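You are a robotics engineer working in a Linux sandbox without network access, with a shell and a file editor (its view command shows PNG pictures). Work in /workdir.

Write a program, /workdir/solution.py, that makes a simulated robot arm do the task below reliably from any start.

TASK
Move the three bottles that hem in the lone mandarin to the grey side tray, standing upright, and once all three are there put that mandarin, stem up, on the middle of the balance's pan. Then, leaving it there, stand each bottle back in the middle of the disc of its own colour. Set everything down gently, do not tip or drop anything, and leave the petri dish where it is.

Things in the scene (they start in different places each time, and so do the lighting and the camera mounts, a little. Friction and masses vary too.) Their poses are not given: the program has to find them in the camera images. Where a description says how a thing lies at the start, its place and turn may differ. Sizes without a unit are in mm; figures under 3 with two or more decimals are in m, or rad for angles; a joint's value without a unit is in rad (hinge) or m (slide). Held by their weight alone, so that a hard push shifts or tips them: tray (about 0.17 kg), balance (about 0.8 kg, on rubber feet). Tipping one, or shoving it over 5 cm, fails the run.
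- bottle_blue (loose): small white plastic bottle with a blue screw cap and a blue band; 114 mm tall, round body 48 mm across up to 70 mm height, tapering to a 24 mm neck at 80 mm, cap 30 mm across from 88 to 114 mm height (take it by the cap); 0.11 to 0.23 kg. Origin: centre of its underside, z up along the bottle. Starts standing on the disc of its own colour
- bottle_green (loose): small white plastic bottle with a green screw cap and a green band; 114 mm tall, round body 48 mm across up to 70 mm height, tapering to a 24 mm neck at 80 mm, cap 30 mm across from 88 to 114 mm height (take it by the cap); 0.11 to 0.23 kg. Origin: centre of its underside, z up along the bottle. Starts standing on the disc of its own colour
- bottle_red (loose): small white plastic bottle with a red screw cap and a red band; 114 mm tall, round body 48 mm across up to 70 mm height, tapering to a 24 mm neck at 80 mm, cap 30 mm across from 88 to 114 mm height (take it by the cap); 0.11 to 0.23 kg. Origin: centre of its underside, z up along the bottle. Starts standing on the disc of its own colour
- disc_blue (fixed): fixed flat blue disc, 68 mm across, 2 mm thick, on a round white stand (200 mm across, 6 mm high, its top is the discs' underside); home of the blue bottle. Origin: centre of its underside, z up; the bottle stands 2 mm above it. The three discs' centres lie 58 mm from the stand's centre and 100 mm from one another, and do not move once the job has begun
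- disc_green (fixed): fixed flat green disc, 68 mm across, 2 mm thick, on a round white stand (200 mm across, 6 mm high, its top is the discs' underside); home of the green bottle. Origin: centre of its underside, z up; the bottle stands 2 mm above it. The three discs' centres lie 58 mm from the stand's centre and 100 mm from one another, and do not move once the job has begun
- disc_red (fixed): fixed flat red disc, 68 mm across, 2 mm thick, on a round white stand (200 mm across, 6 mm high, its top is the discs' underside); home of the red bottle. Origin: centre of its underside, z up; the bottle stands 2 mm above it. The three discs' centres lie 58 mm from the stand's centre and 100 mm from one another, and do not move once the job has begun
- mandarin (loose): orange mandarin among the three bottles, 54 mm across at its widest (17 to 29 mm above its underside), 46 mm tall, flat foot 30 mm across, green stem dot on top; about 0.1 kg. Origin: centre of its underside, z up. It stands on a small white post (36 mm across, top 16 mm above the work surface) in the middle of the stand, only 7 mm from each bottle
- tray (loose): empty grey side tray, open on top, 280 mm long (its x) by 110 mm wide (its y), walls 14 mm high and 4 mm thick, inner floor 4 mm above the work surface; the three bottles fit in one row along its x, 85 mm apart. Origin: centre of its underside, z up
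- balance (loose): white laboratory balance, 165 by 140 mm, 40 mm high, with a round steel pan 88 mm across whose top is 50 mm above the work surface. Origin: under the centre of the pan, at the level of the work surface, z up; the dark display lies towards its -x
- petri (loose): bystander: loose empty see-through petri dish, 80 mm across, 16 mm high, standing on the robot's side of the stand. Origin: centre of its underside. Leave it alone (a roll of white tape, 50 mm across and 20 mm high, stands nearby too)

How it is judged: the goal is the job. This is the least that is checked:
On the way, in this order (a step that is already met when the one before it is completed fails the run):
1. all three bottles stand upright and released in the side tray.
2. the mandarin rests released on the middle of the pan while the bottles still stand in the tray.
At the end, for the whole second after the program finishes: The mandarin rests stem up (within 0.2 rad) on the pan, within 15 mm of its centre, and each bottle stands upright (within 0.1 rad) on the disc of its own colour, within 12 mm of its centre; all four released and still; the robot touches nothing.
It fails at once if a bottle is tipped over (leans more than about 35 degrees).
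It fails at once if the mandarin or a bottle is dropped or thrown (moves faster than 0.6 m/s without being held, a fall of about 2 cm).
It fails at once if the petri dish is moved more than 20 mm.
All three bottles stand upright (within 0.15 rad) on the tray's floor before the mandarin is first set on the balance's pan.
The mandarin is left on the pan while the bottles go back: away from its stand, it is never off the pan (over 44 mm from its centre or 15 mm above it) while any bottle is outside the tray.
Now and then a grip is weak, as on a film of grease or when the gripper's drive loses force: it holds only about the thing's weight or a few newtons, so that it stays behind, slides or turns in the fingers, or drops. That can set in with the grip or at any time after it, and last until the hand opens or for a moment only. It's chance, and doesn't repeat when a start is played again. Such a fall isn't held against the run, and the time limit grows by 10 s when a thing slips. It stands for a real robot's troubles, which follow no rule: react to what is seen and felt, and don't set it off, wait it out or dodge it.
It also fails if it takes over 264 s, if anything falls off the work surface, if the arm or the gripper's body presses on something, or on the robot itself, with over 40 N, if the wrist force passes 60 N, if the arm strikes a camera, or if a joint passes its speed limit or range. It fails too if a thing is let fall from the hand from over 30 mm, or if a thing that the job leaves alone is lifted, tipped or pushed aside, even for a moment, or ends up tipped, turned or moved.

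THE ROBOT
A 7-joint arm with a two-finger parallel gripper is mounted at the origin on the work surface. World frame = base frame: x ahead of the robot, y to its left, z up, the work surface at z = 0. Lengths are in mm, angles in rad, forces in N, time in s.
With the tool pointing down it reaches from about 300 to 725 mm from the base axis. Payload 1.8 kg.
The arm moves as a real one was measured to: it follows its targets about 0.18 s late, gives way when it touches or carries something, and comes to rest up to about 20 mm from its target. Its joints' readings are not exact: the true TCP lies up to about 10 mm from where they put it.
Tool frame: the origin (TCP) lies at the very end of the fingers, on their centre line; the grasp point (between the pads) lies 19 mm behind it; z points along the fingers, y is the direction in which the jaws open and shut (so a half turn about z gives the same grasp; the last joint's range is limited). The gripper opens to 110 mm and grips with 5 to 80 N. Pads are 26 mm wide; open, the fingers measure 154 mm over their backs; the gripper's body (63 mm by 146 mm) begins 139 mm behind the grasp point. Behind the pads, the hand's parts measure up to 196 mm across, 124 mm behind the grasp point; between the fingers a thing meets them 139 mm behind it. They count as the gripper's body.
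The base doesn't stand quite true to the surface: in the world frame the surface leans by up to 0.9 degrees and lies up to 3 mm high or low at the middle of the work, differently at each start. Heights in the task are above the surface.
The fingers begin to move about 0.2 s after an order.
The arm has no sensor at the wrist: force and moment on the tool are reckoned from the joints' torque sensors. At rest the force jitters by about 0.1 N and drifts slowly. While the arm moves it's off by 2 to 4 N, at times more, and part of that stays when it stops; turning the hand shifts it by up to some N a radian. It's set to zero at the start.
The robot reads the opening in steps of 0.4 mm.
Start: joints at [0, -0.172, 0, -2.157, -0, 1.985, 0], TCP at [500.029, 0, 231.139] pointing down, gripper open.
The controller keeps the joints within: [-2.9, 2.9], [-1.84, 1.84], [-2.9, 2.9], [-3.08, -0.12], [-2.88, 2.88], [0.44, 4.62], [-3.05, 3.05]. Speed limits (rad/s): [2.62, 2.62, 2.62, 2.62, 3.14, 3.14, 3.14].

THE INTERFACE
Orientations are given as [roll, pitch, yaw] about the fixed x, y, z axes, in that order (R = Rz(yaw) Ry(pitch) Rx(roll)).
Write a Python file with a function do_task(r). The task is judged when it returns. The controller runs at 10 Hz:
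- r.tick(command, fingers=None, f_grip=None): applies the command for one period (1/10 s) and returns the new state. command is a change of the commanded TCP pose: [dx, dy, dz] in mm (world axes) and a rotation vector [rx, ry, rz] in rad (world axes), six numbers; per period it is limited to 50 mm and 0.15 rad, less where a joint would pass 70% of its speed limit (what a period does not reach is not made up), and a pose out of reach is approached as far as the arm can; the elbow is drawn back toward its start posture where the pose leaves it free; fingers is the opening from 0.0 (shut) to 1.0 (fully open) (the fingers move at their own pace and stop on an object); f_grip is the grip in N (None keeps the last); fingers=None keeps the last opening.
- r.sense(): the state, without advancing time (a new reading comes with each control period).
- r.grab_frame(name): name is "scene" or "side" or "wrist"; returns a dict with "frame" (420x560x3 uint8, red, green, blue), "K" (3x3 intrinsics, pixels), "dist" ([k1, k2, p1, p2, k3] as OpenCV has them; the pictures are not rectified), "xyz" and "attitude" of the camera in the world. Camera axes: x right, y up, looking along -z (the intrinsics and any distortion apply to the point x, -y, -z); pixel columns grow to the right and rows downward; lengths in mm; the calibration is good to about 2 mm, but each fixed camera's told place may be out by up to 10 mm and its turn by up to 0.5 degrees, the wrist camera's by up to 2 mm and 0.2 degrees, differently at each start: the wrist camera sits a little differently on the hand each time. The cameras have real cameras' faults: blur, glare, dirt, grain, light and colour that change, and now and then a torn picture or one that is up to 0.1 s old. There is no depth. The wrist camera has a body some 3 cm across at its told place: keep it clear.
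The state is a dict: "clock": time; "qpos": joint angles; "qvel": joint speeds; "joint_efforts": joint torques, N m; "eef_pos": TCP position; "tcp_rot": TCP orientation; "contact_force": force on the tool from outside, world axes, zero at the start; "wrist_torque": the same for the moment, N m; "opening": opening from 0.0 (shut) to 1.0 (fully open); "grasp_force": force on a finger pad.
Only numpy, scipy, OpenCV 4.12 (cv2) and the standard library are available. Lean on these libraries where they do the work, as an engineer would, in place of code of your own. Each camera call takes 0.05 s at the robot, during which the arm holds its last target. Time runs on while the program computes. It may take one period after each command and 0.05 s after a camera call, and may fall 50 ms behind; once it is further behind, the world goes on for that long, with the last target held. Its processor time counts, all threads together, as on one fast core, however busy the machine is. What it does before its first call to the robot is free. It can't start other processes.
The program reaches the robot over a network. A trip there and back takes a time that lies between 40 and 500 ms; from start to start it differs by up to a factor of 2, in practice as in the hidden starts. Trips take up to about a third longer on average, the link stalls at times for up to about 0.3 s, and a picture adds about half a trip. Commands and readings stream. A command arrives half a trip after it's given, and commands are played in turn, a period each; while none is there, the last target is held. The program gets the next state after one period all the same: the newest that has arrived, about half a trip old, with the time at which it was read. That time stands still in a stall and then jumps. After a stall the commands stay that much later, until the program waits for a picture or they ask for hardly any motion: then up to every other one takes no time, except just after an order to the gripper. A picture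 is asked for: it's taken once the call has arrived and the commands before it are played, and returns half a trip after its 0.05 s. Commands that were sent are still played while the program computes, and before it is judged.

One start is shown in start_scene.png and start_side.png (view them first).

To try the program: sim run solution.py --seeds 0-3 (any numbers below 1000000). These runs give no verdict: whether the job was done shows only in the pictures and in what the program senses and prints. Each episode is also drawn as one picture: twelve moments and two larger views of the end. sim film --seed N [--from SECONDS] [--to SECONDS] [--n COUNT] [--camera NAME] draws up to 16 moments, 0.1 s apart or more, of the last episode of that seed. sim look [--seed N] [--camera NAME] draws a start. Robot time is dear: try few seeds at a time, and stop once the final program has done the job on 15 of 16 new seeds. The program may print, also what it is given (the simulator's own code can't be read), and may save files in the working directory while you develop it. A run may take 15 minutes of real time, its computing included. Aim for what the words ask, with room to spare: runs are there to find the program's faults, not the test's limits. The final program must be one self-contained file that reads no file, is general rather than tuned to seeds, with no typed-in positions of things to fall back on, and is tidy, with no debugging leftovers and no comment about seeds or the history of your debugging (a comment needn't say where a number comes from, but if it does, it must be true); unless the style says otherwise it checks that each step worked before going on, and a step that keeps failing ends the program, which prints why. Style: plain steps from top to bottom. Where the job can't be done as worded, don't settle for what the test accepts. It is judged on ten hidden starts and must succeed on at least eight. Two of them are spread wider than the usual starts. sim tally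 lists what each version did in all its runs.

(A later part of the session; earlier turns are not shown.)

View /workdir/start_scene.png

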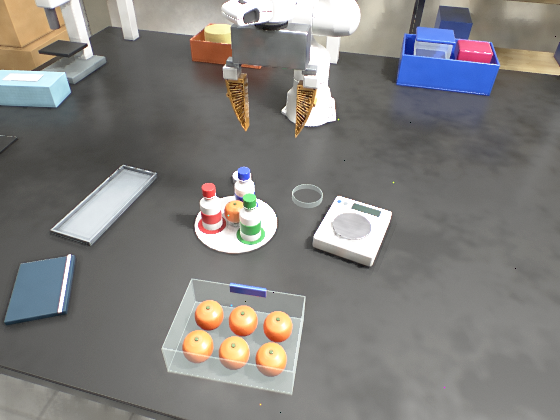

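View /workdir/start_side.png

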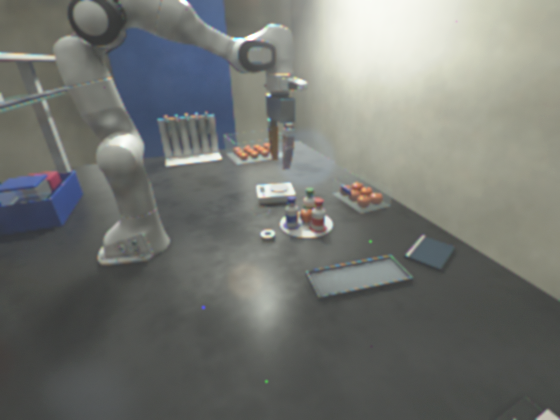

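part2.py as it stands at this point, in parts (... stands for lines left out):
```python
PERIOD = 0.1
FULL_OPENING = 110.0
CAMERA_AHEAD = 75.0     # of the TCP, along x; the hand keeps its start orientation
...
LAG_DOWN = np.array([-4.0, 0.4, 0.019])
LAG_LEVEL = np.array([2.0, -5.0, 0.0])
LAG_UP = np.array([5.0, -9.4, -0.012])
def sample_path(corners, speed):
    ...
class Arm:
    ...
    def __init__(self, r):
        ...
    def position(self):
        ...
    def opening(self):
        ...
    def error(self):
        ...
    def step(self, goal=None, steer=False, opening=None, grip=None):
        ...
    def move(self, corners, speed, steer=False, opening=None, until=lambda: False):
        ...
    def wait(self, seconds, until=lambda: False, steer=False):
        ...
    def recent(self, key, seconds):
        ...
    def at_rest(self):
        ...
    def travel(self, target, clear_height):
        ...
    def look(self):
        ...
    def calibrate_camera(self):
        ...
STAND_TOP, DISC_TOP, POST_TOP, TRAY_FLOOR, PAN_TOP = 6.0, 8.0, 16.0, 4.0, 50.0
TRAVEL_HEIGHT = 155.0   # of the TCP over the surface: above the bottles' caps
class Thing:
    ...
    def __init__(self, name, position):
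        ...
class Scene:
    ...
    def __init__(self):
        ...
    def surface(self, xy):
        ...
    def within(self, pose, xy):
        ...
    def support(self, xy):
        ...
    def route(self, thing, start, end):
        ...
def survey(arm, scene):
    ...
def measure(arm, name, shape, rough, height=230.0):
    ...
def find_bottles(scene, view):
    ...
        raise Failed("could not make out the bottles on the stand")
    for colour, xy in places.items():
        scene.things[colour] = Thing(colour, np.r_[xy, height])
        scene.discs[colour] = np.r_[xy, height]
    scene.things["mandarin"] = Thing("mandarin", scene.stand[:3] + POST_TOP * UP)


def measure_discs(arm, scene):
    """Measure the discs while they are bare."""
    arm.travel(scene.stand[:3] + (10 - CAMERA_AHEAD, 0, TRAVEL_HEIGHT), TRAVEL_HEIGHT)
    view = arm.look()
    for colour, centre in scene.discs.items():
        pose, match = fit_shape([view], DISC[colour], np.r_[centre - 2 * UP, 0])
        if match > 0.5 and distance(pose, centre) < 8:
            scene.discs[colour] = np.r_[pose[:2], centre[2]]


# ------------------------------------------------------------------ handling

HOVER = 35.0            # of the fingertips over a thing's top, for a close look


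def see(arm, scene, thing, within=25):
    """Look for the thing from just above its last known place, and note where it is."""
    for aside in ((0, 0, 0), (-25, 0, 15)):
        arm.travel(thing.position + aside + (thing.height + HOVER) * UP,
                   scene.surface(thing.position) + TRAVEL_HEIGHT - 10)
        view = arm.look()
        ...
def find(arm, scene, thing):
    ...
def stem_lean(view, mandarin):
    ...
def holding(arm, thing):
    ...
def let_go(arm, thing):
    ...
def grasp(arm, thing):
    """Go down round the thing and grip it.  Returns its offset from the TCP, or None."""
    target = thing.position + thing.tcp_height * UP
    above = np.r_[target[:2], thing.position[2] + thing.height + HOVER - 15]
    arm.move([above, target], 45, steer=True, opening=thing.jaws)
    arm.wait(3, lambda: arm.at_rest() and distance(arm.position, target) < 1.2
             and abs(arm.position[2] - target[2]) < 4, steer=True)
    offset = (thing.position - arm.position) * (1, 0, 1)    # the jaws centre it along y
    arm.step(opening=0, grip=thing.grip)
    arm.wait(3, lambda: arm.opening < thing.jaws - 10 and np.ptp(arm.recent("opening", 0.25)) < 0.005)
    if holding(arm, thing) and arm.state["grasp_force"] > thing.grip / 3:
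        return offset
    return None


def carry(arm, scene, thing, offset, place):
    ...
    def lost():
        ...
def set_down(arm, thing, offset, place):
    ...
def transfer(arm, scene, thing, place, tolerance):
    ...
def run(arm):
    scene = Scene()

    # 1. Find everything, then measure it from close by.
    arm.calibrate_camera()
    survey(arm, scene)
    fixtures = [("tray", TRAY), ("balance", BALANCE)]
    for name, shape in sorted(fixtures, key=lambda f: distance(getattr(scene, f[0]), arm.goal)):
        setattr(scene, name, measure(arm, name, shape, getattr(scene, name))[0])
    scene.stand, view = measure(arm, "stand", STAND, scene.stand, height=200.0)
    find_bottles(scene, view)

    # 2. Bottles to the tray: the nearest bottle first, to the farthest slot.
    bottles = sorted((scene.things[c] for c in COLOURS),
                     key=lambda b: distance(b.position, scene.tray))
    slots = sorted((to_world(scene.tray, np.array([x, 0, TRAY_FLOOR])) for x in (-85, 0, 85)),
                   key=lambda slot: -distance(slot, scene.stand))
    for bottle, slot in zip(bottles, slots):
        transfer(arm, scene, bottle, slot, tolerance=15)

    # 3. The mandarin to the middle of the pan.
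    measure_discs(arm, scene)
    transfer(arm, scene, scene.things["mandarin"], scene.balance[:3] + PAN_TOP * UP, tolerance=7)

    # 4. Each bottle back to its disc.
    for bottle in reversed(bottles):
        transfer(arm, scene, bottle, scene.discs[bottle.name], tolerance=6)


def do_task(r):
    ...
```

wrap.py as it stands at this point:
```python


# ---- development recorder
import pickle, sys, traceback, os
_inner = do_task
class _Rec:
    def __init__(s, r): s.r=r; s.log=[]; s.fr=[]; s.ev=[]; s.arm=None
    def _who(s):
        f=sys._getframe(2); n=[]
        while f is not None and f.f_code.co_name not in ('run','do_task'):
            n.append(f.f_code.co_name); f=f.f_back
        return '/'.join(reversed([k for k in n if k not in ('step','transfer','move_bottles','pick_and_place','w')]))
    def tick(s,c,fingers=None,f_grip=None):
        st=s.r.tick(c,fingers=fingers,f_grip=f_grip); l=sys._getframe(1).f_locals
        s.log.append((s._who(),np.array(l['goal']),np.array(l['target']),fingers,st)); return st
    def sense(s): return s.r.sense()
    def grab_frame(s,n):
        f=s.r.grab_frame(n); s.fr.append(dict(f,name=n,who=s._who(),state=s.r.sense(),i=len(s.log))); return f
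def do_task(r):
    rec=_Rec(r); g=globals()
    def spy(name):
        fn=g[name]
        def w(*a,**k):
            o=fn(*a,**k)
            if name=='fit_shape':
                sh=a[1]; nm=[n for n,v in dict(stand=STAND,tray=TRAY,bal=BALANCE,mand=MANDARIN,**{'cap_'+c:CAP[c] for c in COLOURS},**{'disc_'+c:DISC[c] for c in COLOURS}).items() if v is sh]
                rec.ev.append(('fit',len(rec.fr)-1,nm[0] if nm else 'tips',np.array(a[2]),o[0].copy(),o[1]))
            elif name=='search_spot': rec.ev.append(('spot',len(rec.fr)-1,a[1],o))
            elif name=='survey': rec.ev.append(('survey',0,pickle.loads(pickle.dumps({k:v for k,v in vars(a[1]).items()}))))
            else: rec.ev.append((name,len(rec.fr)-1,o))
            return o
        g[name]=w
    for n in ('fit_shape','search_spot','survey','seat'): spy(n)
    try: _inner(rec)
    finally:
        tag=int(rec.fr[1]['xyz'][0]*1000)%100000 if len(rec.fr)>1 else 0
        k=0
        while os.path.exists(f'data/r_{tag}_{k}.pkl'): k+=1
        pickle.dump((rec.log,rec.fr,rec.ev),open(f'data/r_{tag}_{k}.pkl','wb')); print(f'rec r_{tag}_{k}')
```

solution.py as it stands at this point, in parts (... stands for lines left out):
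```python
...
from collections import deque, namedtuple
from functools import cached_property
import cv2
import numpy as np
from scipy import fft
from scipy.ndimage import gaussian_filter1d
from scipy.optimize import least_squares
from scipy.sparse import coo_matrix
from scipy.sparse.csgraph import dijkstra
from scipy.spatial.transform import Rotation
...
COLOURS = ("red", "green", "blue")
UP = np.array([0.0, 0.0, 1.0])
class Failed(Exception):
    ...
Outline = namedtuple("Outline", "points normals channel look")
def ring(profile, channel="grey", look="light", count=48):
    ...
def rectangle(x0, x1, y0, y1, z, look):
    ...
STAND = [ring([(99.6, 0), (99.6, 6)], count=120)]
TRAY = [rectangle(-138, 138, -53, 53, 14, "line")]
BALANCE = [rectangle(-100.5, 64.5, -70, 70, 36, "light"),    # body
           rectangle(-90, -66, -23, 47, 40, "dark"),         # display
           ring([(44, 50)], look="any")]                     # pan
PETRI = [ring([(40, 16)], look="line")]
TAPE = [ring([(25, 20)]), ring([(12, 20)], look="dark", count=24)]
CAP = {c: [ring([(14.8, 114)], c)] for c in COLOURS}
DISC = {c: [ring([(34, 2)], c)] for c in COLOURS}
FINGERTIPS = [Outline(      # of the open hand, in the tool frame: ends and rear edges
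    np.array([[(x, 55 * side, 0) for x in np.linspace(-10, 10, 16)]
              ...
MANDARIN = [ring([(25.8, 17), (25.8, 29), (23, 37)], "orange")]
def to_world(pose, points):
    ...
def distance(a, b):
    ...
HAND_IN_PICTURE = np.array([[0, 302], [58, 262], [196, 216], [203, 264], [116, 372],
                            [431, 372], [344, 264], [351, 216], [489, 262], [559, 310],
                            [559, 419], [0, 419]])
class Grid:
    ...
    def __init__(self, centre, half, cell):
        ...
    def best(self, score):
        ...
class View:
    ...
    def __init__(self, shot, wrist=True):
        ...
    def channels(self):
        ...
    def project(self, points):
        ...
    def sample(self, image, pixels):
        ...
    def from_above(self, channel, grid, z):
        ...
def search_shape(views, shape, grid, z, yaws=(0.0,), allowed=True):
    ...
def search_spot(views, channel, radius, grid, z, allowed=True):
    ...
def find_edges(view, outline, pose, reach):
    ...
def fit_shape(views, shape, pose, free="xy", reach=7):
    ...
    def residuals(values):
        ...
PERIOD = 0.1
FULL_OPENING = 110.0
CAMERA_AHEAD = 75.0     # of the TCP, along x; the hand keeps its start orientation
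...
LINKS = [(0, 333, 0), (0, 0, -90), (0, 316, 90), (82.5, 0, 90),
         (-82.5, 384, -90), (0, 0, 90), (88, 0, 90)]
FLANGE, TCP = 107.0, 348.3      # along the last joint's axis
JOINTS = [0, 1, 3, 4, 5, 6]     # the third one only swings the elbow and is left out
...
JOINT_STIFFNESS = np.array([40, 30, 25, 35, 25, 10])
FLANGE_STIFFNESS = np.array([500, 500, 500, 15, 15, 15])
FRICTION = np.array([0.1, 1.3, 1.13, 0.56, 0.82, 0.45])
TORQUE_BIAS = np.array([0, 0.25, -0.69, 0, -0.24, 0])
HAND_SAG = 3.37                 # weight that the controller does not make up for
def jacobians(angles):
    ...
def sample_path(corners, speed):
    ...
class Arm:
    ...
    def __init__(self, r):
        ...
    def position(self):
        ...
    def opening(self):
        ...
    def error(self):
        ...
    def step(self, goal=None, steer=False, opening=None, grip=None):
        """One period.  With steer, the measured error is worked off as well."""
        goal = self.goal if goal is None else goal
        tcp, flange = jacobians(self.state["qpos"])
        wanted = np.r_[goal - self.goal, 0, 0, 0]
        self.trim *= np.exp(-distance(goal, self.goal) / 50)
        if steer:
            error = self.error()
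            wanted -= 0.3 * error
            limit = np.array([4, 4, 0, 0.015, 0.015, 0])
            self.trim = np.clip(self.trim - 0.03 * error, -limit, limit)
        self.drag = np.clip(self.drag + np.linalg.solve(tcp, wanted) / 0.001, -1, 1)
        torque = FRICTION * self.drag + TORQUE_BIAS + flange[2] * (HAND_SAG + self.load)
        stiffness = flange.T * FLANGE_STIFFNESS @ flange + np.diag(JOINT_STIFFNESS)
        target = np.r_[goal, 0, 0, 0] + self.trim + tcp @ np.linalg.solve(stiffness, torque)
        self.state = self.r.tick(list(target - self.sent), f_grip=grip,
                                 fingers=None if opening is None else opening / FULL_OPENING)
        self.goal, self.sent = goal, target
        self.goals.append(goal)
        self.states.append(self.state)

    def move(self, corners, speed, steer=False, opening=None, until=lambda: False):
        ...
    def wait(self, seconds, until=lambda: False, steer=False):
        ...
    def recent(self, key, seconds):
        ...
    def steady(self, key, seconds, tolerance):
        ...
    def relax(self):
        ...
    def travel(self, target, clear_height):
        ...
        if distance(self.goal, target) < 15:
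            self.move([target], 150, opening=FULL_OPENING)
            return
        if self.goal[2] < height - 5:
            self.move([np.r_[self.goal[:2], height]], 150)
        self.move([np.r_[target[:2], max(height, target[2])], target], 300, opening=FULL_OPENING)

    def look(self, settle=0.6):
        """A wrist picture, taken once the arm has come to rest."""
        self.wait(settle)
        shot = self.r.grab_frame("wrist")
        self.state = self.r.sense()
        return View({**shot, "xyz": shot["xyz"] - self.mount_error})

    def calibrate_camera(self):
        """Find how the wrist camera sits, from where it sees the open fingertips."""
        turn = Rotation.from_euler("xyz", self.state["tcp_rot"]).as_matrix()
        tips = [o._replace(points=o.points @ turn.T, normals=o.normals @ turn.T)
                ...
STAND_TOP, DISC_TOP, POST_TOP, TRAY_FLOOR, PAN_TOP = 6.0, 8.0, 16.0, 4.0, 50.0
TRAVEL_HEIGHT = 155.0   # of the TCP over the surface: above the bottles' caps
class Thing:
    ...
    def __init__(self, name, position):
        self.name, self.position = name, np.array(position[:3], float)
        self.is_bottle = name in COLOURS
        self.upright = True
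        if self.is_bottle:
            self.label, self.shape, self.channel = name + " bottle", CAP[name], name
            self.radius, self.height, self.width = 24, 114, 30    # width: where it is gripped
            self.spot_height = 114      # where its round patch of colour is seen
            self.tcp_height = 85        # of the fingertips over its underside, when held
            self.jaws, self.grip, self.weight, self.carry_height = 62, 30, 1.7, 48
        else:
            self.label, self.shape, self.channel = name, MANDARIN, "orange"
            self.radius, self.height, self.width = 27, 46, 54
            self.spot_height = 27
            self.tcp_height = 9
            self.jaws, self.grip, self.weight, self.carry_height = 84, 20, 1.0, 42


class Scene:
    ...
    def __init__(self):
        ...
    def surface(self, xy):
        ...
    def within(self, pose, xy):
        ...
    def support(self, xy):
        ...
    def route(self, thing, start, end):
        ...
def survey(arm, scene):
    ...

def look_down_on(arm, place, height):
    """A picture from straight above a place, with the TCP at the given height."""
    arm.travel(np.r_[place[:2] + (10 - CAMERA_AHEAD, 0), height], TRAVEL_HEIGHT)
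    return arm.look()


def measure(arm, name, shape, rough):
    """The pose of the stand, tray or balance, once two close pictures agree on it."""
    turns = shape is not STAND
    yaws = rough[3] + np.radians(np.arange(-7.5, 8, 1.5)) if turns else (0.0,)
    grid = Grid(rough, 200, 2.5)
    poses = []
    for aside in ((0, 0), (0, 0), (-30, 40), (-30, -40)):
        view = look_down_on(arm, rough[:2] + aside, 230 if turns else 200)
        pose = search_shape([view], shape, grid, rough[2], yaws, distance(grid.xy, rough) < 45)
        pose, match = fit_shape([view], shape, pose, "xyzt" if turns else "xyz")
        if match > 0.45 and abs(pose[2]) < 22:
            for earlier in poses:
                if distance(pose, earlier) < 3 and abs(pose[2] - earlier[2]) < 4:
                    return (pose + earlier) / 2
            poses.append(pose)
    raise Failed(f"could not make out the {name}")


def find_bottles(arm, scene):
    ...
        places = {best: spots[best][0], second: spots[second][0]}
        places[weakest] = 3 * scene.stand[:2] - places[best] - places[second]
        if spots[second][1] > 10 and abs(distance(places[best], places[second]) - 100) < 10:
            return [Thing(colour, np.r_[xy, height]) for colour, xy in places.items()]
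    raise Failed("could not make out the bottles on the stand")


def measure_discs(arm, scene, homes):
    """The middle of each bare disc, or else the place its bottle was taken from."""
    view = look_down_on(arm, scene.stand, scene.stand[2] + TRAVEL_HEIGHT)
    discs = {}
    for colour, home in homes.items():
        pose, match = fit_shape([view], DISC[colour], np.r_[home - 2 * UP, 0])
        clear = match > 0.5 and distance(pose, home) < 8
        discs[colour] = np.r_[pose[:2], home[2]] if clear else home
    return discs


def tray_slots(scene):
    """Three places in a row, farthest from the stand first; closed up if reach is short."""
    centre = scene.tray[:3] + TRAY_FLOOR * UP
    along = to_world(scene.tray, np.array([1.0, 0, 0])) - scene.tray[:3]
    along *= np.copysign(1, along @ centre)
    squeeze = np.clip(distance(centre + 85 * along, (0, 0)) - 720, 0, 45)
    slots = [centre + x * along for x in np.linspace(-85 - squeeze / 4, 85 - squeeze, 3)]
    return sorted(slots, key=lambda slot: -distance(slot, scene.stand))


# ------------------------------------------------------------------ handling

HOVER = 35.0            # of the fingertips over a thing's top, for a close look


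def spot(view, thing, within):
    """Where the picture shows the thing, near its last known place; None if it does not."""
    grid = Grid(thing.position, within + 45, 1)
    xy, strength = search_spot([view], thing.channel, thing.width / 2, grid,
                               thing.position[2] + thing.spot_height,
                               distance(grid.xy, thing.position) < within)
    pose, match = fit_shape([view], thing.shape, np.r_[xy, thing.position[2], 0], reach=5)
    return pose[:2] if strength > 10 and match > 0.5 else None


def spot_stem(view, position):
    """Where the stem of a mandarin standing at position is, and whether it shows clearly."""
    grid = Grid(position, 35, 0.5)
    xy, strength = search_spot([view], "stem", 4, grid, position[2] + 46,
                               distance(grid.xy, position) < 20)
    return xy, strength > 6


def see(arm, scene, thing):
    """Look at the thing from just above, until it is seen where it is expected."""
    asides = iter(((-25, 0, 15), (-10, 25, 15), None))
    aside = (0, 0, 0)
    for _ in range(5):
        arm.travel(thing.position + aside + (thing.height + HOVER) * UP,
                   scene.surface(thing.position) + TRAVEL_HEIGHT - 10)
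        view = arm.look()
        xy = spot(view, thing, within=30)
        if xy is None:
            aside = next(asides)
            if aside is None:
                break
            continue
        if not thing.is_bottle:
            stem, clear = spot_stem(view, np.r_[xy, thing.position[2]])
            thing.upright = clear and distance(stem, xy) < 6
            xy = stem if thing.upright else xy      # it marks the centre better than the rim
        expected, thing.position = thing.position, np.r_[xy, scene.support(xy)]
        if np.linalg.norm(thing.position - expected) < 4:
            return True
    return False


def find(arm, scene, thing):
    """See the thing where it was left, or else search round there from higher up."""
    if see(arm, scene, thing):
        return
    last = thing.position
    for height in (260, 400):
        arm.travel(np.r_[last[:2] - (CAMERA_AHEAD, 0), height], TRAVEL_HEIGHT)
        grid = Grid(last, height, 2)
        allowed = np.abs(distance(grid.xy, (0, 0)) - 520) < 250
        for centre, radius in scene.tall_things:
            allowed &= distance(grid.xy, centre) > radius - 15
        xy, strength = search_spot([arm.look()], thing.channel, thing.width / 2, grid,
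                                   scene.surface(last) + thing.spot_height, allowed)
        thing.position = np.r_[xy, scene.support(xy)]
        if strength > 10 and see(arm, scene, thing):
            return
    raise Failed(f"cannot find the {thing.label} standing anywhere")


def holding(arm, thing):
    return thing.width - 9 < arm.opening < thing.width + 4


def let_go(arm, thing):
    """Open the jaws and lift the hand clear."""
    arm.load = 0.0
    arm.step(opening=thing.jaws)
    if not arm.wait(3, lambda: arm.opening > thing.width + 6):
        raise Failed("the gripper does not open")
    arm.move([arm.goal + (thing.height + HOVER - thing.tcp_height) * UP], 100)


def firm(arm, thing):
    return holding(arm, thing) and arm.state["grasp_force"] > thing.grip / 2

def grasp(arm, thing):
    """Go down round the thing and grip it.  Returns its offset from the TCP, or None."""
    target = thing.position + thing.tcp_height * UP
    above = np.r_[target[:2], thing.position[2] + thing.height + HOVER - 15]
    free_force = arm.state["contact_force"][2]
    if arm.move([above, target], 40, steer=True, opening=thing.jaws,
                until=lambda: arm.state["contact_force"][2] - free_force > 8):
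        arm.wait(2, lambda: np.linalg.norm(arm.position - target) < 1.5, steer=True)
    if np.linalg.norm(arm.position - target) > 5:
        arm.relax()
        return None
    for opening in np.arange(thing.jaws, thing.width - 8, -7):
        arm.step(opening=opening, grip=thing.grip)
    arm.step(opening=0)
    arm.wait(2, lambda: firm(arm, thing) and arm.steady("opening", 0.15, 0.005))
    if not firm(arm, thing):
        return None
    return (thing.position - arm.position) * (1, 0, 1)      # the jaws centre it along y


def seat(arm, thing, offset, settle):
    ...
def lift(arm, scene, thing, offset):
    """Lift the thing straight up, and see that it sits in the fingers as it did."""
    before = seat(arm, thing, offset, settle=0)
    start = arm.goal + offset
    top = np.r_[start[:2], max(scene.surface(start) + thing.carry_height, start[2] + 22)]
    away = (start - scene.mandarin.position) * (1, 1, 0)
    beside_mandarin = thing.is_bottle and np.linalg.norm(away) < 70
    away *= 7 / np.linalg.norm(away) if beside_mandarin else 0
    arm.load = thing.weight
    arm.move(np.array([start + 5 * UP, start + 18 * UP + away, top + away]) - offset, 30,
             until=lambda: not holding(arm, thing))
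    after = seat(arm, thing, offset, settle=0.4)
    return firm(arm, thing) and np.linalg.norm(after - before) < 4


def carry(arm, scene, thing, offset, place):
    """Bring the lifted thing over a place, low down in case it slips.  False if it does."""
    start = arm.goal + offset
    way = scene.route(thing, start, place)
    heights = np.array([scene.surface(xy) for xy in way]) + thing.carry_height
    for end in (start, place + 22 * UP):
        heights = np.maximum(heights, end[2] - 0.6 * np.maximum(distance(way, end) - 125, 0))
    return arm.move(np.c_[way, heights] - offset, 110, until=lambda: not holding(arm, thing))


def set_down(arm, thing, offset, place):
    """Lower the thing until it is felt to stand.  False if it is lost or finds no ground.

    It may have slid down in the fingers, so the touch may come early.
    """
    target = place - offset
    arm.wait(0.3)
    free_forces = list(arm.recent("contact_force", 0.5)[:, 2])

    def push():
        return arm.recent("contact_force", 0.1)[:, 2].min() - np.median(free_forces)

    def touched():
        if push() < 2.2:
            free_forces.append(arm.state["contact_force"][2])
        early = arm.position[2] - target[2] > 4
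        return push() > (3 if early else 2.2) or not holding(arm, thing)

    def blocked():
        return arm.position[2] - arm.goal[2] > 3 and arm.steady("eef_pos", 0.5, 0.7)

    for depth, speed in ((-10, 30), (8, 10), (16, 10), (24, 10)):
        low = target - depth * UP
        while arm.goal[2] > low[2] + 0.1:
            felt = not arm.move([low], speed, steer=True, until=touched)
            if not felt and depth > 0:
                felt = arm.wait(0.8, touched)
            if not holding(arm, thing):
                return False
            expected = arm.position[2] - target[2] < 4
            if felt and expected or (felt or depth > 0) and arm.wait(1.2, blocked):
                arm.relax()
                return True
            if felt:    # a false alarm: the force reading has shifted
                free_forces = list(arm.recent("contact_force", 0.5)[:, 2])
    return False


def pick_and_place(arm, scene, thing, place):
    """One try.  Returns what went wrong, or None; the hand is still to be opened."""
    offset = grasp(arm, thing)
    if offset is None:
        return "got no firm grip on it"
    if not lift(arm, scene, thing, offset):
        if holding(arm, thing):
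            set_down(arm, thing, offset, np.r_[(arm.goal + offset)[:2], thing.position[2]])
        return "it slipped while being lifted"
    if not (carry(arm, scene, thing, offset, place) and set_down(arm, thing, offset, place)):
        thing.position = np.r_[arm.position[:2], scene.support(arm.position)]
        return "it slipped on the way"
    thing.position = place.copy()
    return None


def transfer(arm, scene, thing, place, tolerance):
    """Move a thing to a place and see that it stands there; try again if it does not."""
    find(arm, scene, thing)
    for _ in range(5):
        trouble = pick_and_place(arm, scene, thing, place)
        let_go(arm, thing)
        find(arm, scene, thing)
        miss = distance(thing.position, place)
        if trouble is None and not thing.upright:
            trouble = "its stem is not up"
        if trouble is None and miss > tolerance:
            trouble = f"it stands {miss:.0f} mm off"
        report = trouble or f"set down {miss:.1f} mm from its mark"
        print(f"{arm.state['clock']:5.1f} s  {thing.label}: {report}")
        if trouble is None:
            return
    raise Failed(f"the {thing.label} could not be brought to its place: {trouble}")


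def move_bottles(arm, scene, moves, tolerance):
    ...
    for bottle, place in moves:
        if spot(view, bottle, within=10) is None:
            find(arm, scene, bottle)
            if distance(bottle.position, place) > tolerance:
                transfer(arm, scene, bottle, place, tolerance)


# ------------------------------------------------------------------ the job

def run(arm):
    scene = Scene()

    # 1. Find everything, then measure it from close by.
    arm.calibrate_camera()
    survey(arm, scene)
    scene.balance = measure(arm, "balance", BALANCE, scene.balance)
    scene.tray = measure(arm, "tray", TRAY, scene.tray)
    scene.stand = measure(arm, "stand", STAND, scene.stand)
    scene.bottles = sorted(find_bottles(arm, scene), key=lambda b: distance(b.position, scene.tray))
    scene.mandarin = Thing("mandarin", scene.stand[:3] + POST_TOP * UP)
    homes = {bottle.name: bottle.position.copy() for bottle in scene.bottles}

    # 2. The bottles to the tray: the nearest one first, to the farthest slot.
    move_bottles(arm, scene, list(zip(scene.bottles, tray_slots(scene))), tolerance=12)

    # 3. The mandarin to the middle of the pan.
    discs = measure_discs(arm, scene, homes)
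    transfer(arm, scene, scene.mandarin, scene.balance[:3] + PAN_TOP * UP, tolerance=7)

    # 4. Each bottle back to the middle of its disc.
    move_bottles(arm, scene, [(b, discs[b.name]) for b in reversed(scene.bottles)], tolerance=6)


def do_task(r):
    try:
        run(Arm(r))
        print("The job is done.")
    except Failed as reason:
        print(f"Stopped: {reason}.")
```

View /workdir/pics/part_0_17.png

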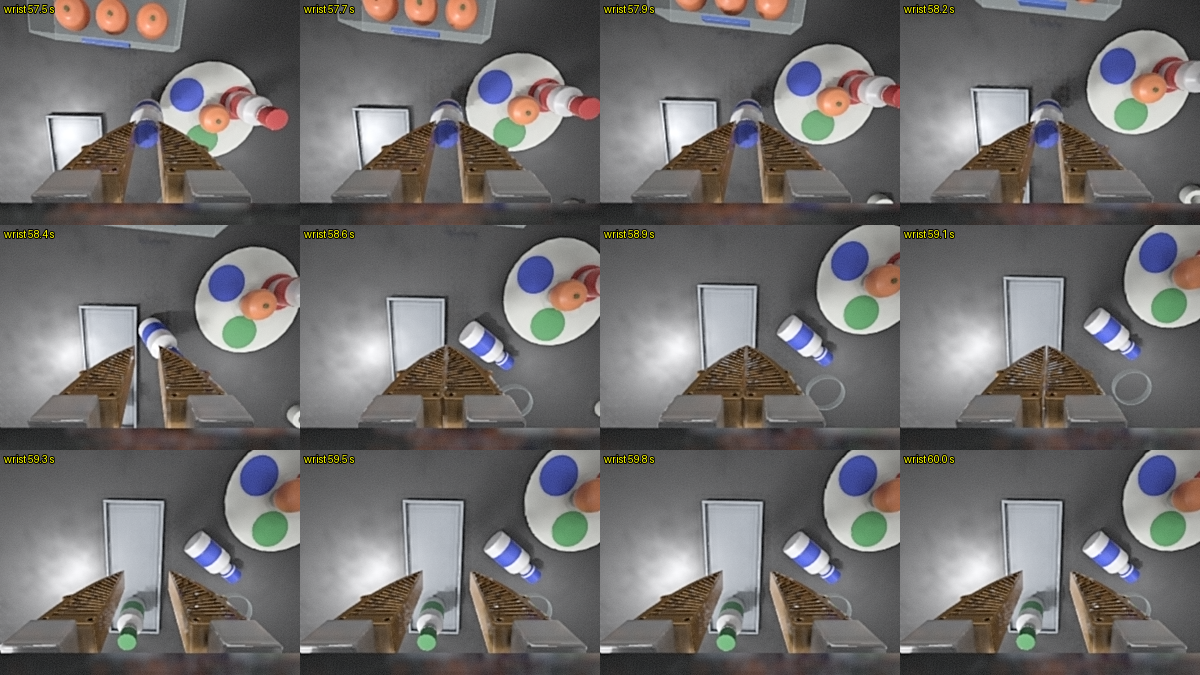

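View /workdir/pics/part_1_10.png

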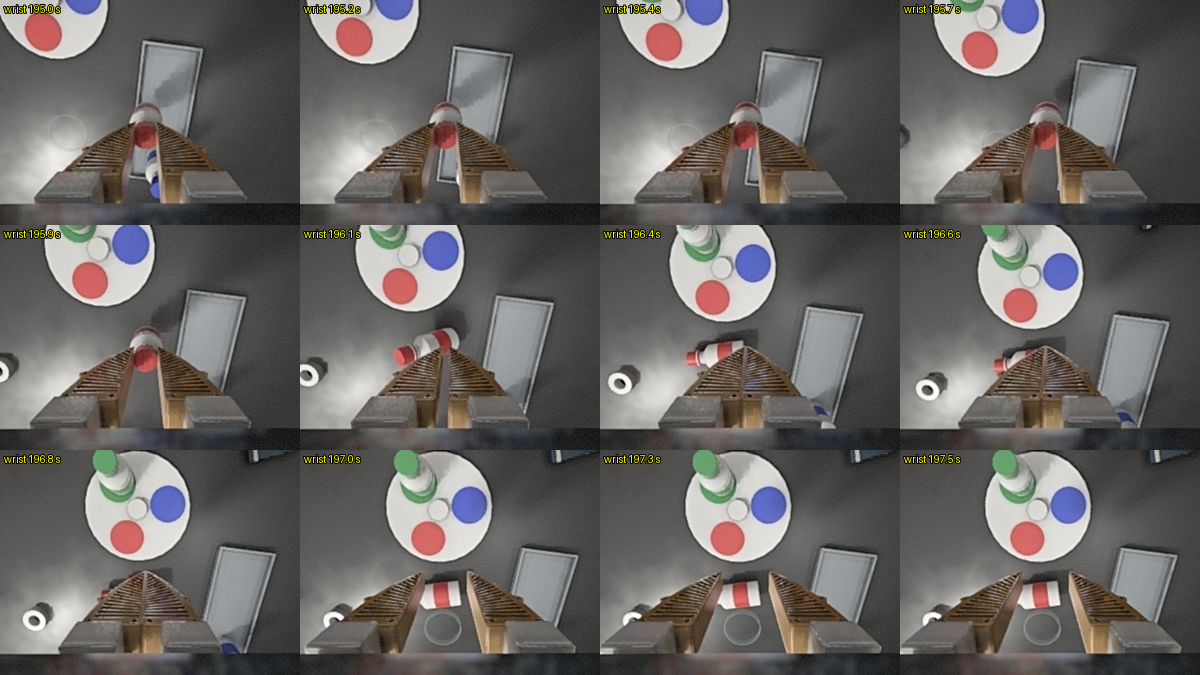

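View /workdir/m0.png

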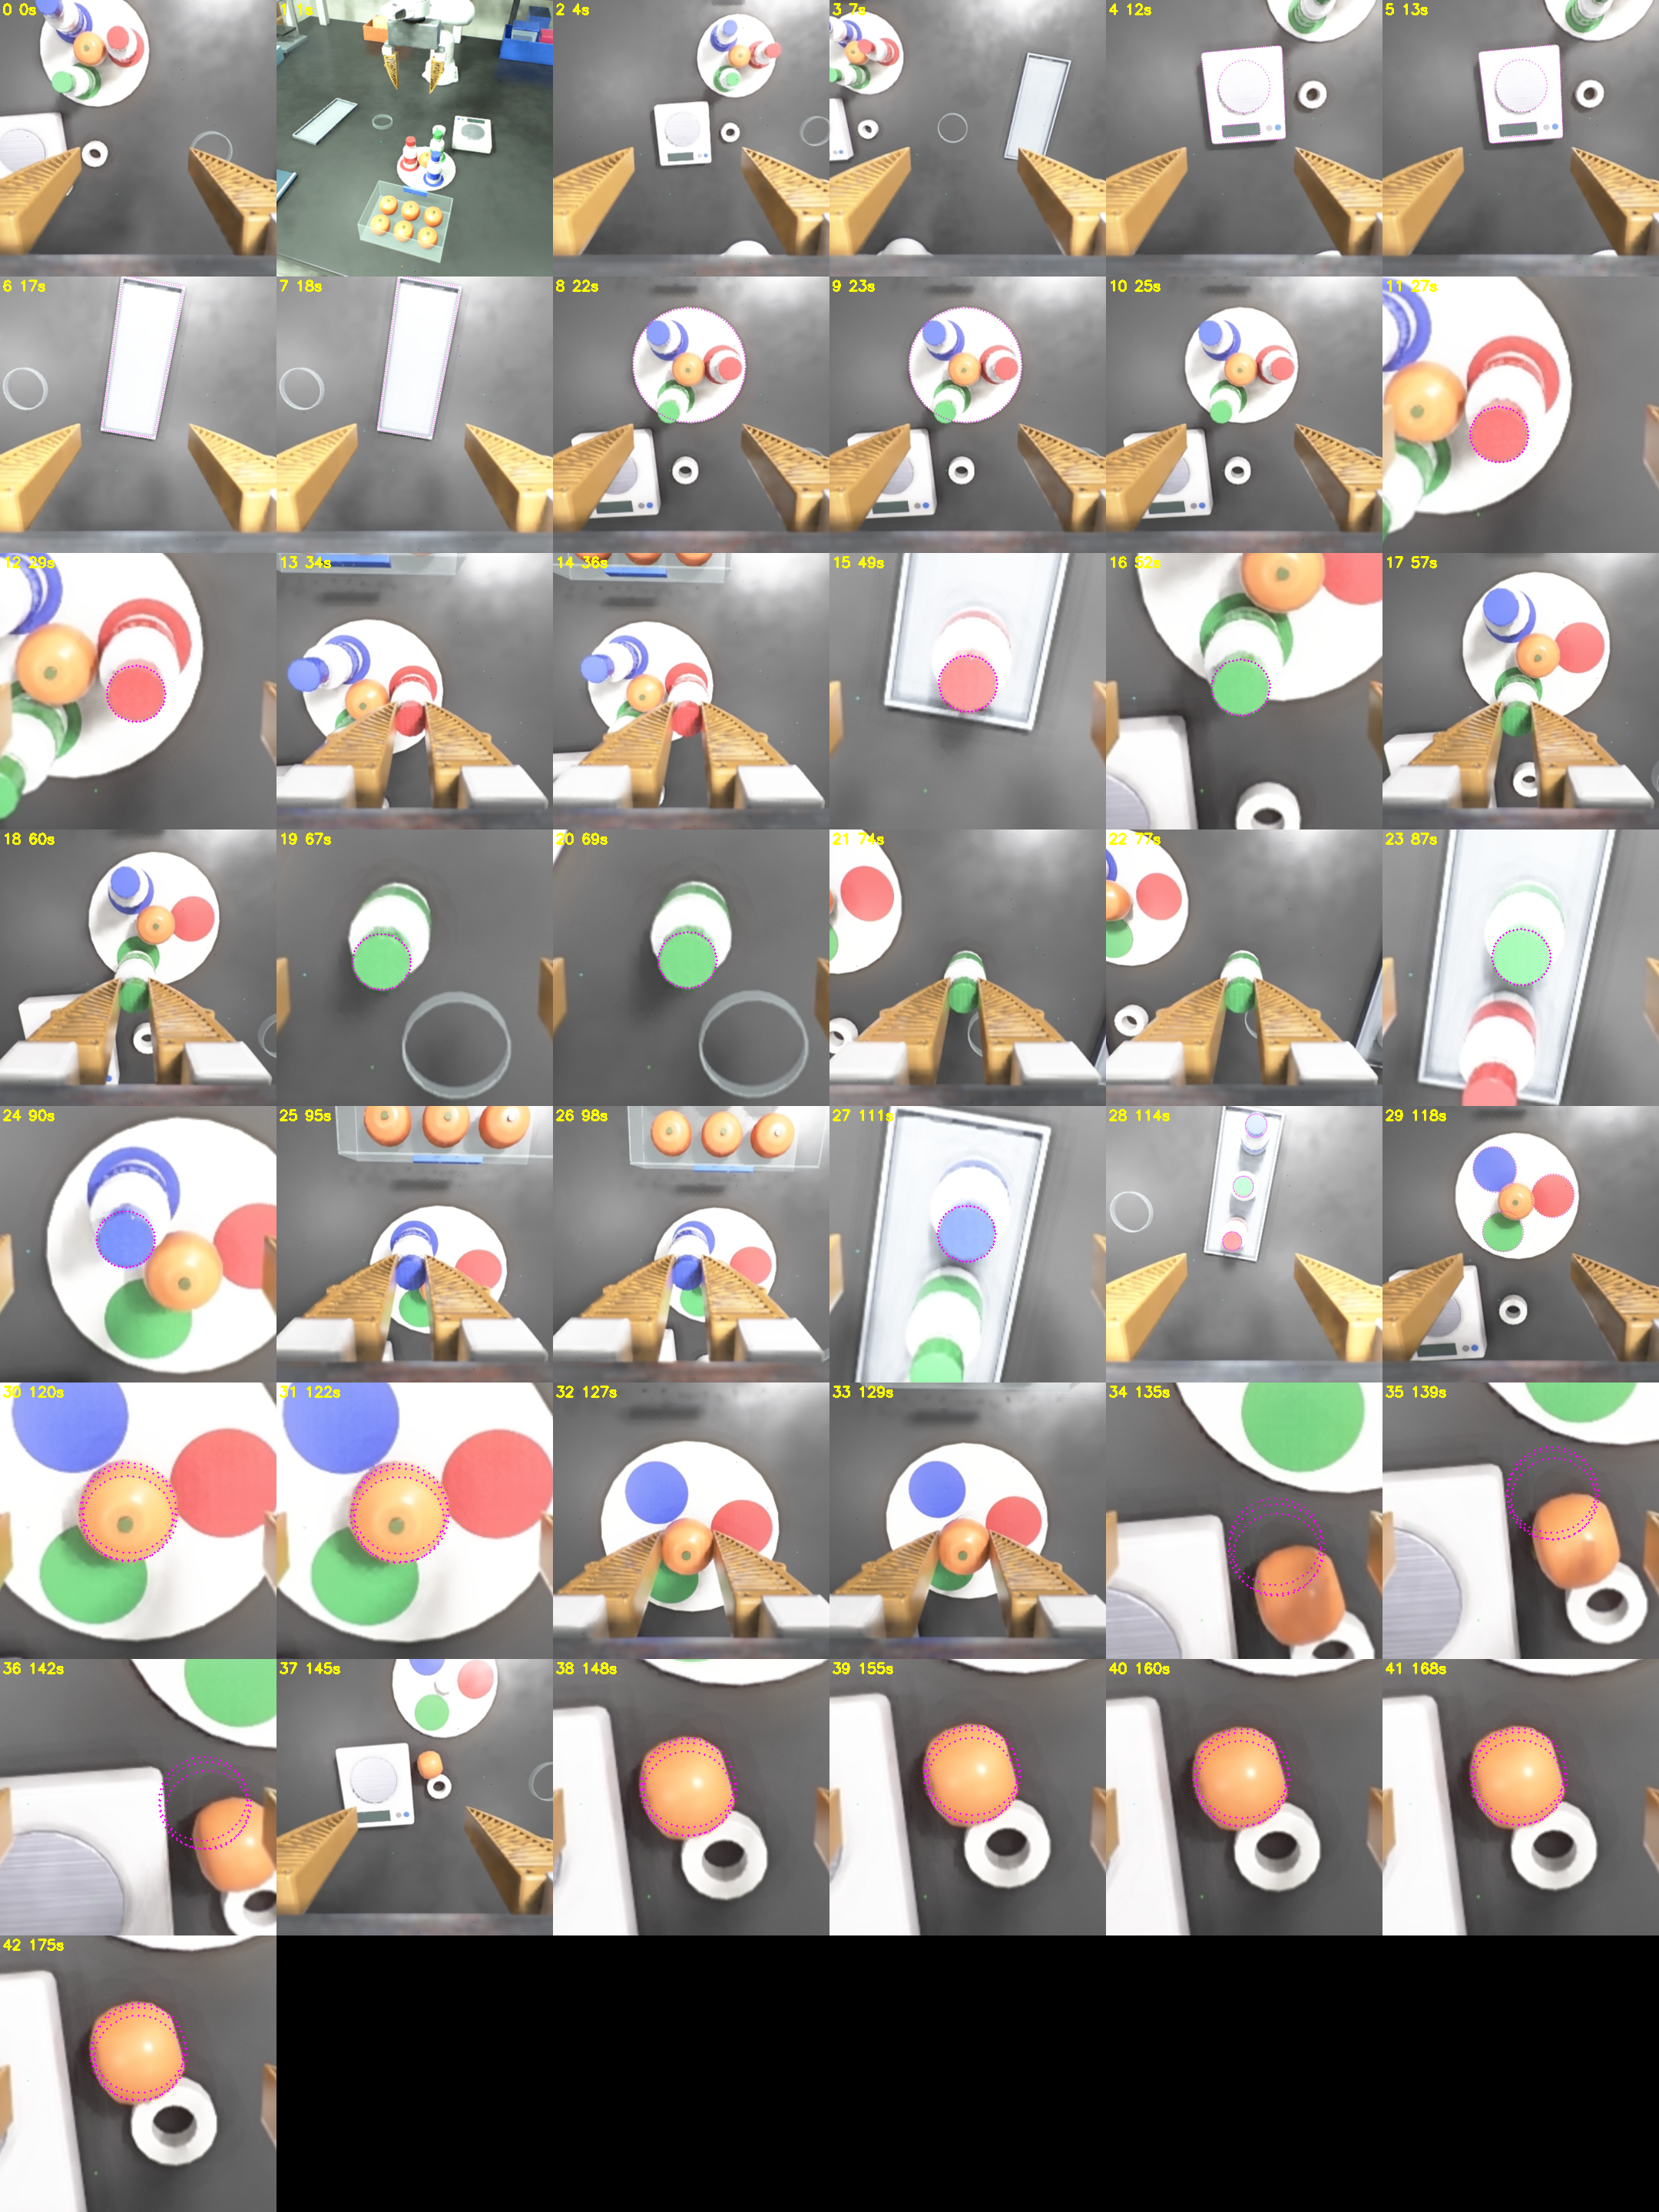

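```bash
cd /workdir; cp solution.py v3.py; python3 - <<'E'
s=open('solution.py').read()
def rep(a,b):
    global s
    assert s.count(a)==1,a
    s=s.replace(a,b)
def between(a,b,new):
    global s
    i=s.index(a);j=s.index(b,i) if b else len(s);s=s[:i]+new+s[j:]
rep("self.trim - 0.03 * error","self.trim - 0.05 * error")
between('    def look(self','        shot = self','''    def look(self, settle=0.6):
        """A wrist picture, taken once the goal has been held for the settling time."""
        periods = round(settle / PERIOD)
        while np.ptp(np.array(self.goals)[-periods - 1:], axis=0).any():
            self.step()
''')
rep("def measure(arm, name, shape, rough):","def measure(arm, name, shape, rough, height):")
rep("230 if turns else 200","height")
rep('''BALANCE, scene.balance)''','''BALANCE, scene.balance, height=165)''')
rep('''TRAY, scene.tray)''','''TRAY, scene.tray, height=240)''')
rep('''STAND, scene.stand)''','''STAND, scene.stand, height=200)''')
between('def measure_discs','def tray_slots','''def measure_discs(arm, scene):
    """The middle of each bottle's disc, while the discs are bare."""
    discs = {}
    for aside in ((0, 0), (-30, 40), (-30, -40)):
        view = look_down_on(arm, scene.stand[:2] + aside, scene.stand[2] + TRAVEL_HEIGHT)
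        for bottle in scene.bottles:
            start = bottle.first_seen
            pose, match = fit_shape([view], DISC[bottle.name], np.r_[start - 2 * UP, 0], reach=9)
            if match > 0.4 and distance(pose, start) < 12:
                discs.setdefault(bottle, np.r_[pose[:2], start[2]])
        if len(discs) == 3:
            return discs
    raise Failed("could not make out the discs")


''')
rep("        self.upright = True\n","        self.first_seen = None\n")
between('def spot(view','def holding','''def spot_stem(view, position):
    """Where the stem of a mandarin standing at position is, and whether it shows clearly."""
    grid = Grid(position, 35, 0.5)
    xy, strength = search_spot([view], "stem", 4, grid, position[2] + 46,
                               distance(grid.xy, position) < 20)
    return xy, strength > 15


def spot(view, thing, within):
    """Where the picture shows the thing upright, near its last known place, or None."""
    grid = Grid(thing.position, within + 45, 1)
    xy, strength = search_spot([view], thing.channel, thing.width / 2, grid,
                               thing.position[2] + thing.spot_height,
                               distance(grid.xy, thing.position) < within)
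    pose, match = fit_shape([view], thing.shape, np.r_[xy, thing.position[2], 0], reach=5)
    if strength < 10 or match < 0.55:
        return None
    if thing.is_bottle:
        return pose[:2]
    stem, clear = spot_stem(view, pose[:3])     # it marks the centre better than the rim does
    return stem if clear and distance(stem, pose) < 7 else None


def see(arm, scene, thing, within, asides):
    """Look at the thing from just above, until it is seen where it is expected.

    If it does not show, as under glare or dirt, the next of the side steps is tried.
    """
    for aside in asides:
        for _ in range(3):
            arm.travel(thing.position + aside + (thing.height + HOVER) * UP,
                       scene.surface(thing.position) + TRAVEL_HEIGHT - 10)
            xy = spot(arm.look(), thing, within)
            if xy is None:
                break
            expected, thing.position = thing.position, np.r_[xy, scene.support(xy)]
            if np.linalg.norm(thing.position - expected) < 6:
                return True
    return False


def find(arm, scene, thing, slipped=False):
    """See the thing where it was left, or else search round there from higher up."""
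    asides = [(0, 0, 0), (-25, 0, 15), (-10, 25, 15)]
    if see(arm, scene, thing, *((50, asides[:1]) if slipped else (20, asides))):
        return
    last = thing.position
    for height in (260, 400):
        view = look_down_on(arm, last, height)
        grid = Grid(last, height, 2)
        allowed = np.abs(distance(grid.xy, (0, 0)) - 520) < 250
        for centre, radius in scene.tall_things:
            allowed &= distance(grid.xy, centre) > radius - 15
        xy, strength = search_spot([view], thing.channel, thing.width / 2, grid,
                                   scene.surface(last) + thing.spot_height, allowed)
        thing.position = np.r_[xy, scene.support(xy)]
        if strength > 10 and see(arm, scene, thing, 30, asides):
            return
    raise Failed(f"the {thing.label} is not to be seen standing upright anywhere near")


''')
rep("[above, target], 40,","[above, target], 45,")
rep("top + away]) - offset, 30,","top + away]) - offset, 35,")
rep("- offset, 110,","- offset, 120,")
rep("((-10, 30),","((-9, 35),")
rep('''        return "got no firm grip on it"''','''        return "no firm grip"''')
between('def transfer(','# ------------------------------------------------------------------ the job','''def transfer(arm, scene, thing, place, tolerance, seen_shift=0):
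    """Move a thing to a place and see that it stands there; try again if it does not.

    seen_shift is how far from the place its top is seen when it stands exactly on it.
    """
    find(arm, scene, thing)
    if thing.first_seen is None:
        thing.first_seen = thing.position
    for _ in range(4):
        trouble = pick_and_place(arm, scene, thing, place)
        let_go(arm, thing)
        if trouble:
            report(arm, thing, trouble)
            find(arm, scene, thing, slipped=True)
            continue
        thing.position = place + seen_shift
        find(arm, scene, thing)
        miss = distance(thing.position, place + seen_shift)
        report(arm, thing, f"set down {miss:.1f} mm from its mark")
        if miss < tolerance:
            return
    raise Failed(f"the {thing.label} could not be brought to its place in four tries")


def move_bottles(arm, scene, moves, tolerance, seen_shift=0):
    """Move bottles to their places in turn, then see that all of them still stand there."""
    for bottle, place in moves:
        transfer(arm, scene, bottle, place, tolerance, seen_shift)
    middle = np.mean([place for _, place in moves], axis=0)
    view = look_down_on(arm, middle - (15, 0, 0), middle[2] + 240)
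    for bottle, place in moves:
        xy = spot(view, bottle, within=15)
        if xy is None or distance(xy, bottle.position) > 8:
            find(arm, scene, bottle)
            if distance(bottle.position, place + seen_shift) > tolerance:
                transfer(arm, scene, bottle, place, tolerance, seen_shift)


def report(arm, thing, text):
    print(f"{arm.state['clock']:5.1f} s  {thing.label}: {text}")


''')
rep("    thing.position = place.copy()\n    return None","    return None")
rep("    homes = {bottle.name: bottle.position.copy() for bottle in scene.bottles}\n","")
rep("measure_discs(arm, scene, homes)","measure_discs(arm, scene)")
between("    # 4. Each","def do_task",'''    # 4. Each bottle back to the middle of its disc.  Surface and hand lean a little,
    #    so a cap is not seen exactly over its disc: the start showed by how much.
    shift = np.mean([bottle.first_seen - disc for bottle, disc in discs.items()], axis=0)
    move_bottles(arm, scene, [(b, discs[b]) for b in reversed(scene.bottles)],
                 tolerance=6, seen_shift=shift)


''')
open('solution.py','w').write(s)
w=open('wrap.py').read()
# fault injection: (a) thing stays behind at the lift, (b) brief slide at the lift, (c) brief slide on the way
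inj=w.replace('''        st=s.r.tick(''','''        who=s._who();d=s.__dict__
        if who=='lift/move':
            if d.get('last')!=who: s.L=d.get('L',0)+1; s.n=0; s.w=s.r.sense()['opening']
            s.n+=1
            if s.L in (1,6):
                if s.n==1: fingers=s.w+0.05; print('INJECT stay',s.r.sense()['clock'])
                if s.n==11: fingers=0.0
            if s.L==3:
                if s.n==1: fingers=s.w+0.05; print('INJECT slide',s.r.sense()['clock'])
                if s.n==5: fingers=0.0
        s.last=who
        st=s.r.tick(''')
open('wrap_inj.py','w').write(inj)
E
cat solution.py wrap.py > dev.py; cat solution.py wrap_inj.py > dev_inj.py; (sim run dev_inj.py --seeds 12 > o1.txt 2>&1; sim run dev.py --seeds 17,19,25 > o2.txt 2>&1); cat o1.txt o2.txt
```

```text
seed 12: ran (236.7 s, 0.58 s of it while the program computed)
  peaks (forces smoothed over 0.04 s; joint_speed as a share of its limit): {'wrist_N': 6.47, 'joint_speed': 0.24}
  printed:
    INJECT stay 32.775
     37.3 s  red bottle: it slipped while being lifted
     57.1 s  red bottle: set down 1.7 mm from its mark
    INJECT slide 65.5333
     73.0 s  blue bottle: it slipped while being lifted
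     93.1 s  blue bottle: set down 1.2 mm from its mark
    116.7 s  green bottle: set down 0.4 mm from its mark
    INJECT stay 131.1583
    145.1 s  mandarin: it slipped while being lifted
    163.7 s  mandarin: set down 1.0 mm from its mark
    187.9 s  green bottle: set down 4.9 mm from its mark
    210.9 s  blue bottle: set down 5.4 mm from its mark
    232.2 s  red bottle: set down 2.9 mm from its mark
    The job is done.
    rec r_59202_0
seed 12 drawn, picture: /workdir/pics/film_13_12.png
1 run
seed 17: ran (192.6 s, 0.64 s of it while the program computed)
  peaks (forces smoothed over 0.04 s; joint_speed as a share of its limit): {'wrist_N': 6.65, 'joint_speed': 0.3}
  printed:
     40.5 s  green bottle: set down 1.3 mm from its mark
     62.9 s  blue bottle: set down 2.4 mm from its mark
     83.8 s  red bottle: set down 0.4 mm from its mark
    109.7 s  mandarin: set down 2.2 mm from its mark
    121.2 s  red bottle: no firm grip
    143.1 s  red bottle: set down 5.9 mm from its mark
    165.7 s  blue bottle: set down 5.9 mm from its mark
    188.4 s  green bottle: set down 4.9 mm from its mark
    The job is done.
    rec r_73246_1
seed 19: ran (258.96 s, 0.55 s of it while the program computed)
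  peaks (forces smoothed over 0.04 s; joint_speed as a share of its limit): {'wrist_N': 4.58, 'joint_speed': 0.25}
  printed:
     39.4 s  red bottle: set down 1.5 mm from its mark
     59.5 s  green bottle: set down 1.2 mm from its mark
     70.9 s  blue bottle: no firm grip
     88.0 s  blue bottle: set down 1.6 mm from its mark
    111.8 s  mandarin: set down 2.7 mm from its mark
    132.6 s  blue bottle: set down 6.8 mm from its mark
    147.2 s  blue bottle: set down 6.5 mm from its mark
    160.9 s  blue bottle: set down 5.9 mm from its mark
    180.2 s  green bottle: set down 6.2 mm from its mark
    194.7 s  green bottle: set down 6.0 mm from its mark
    213.6 s  red bottle: set down 6.2 mm from its mark
    228.1 s  red bottle: set down 6.4 mm from its mark
    242.6 s  red bottle: set down 6.1 mm from its mark
    257.4 s  red bottle: set down 6.4 mm from its mark
    Stopped: the red bottle could not be brought to its place in four tries.
    rec r_82495_0
seed 25: ran (190.92 s, 0.57 s of it while the program computed)
  peaks (forces smoothed over 0.04 s; joint_speed as a share of its limit): {'wrist_N': 4.65, 'joint_speed': 0.23}
  printed:
     42.2 s  green bottle: set down 2.6 mm from its mark
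     64.1 s  red bottle: set down 2.3 mm from its mark
     89.5 s  blue bottle: set down 2.7 mm from its mark
    113.0 s  mandarin: set down 0.9 mm from its mark
    124.5 s  blue bottle: no firm grip
    143.2 s  blue bottle: set down 2.4 mm from its mark
    165.1 s  red bottle: set down 2.4 mm from its mark
    186.7 s  green bottle: set down 2.8 mm from its mark
    The job is done.
    rec r_74882_0
seed 17 drawn, picture: /workdir/pics/film_16_17.png
seed 19 drawn, picture: /workdir/pics/film_16_19.png
seed 25 drawn, picture: /workdir/pics/film_16_25.png
3 run
```

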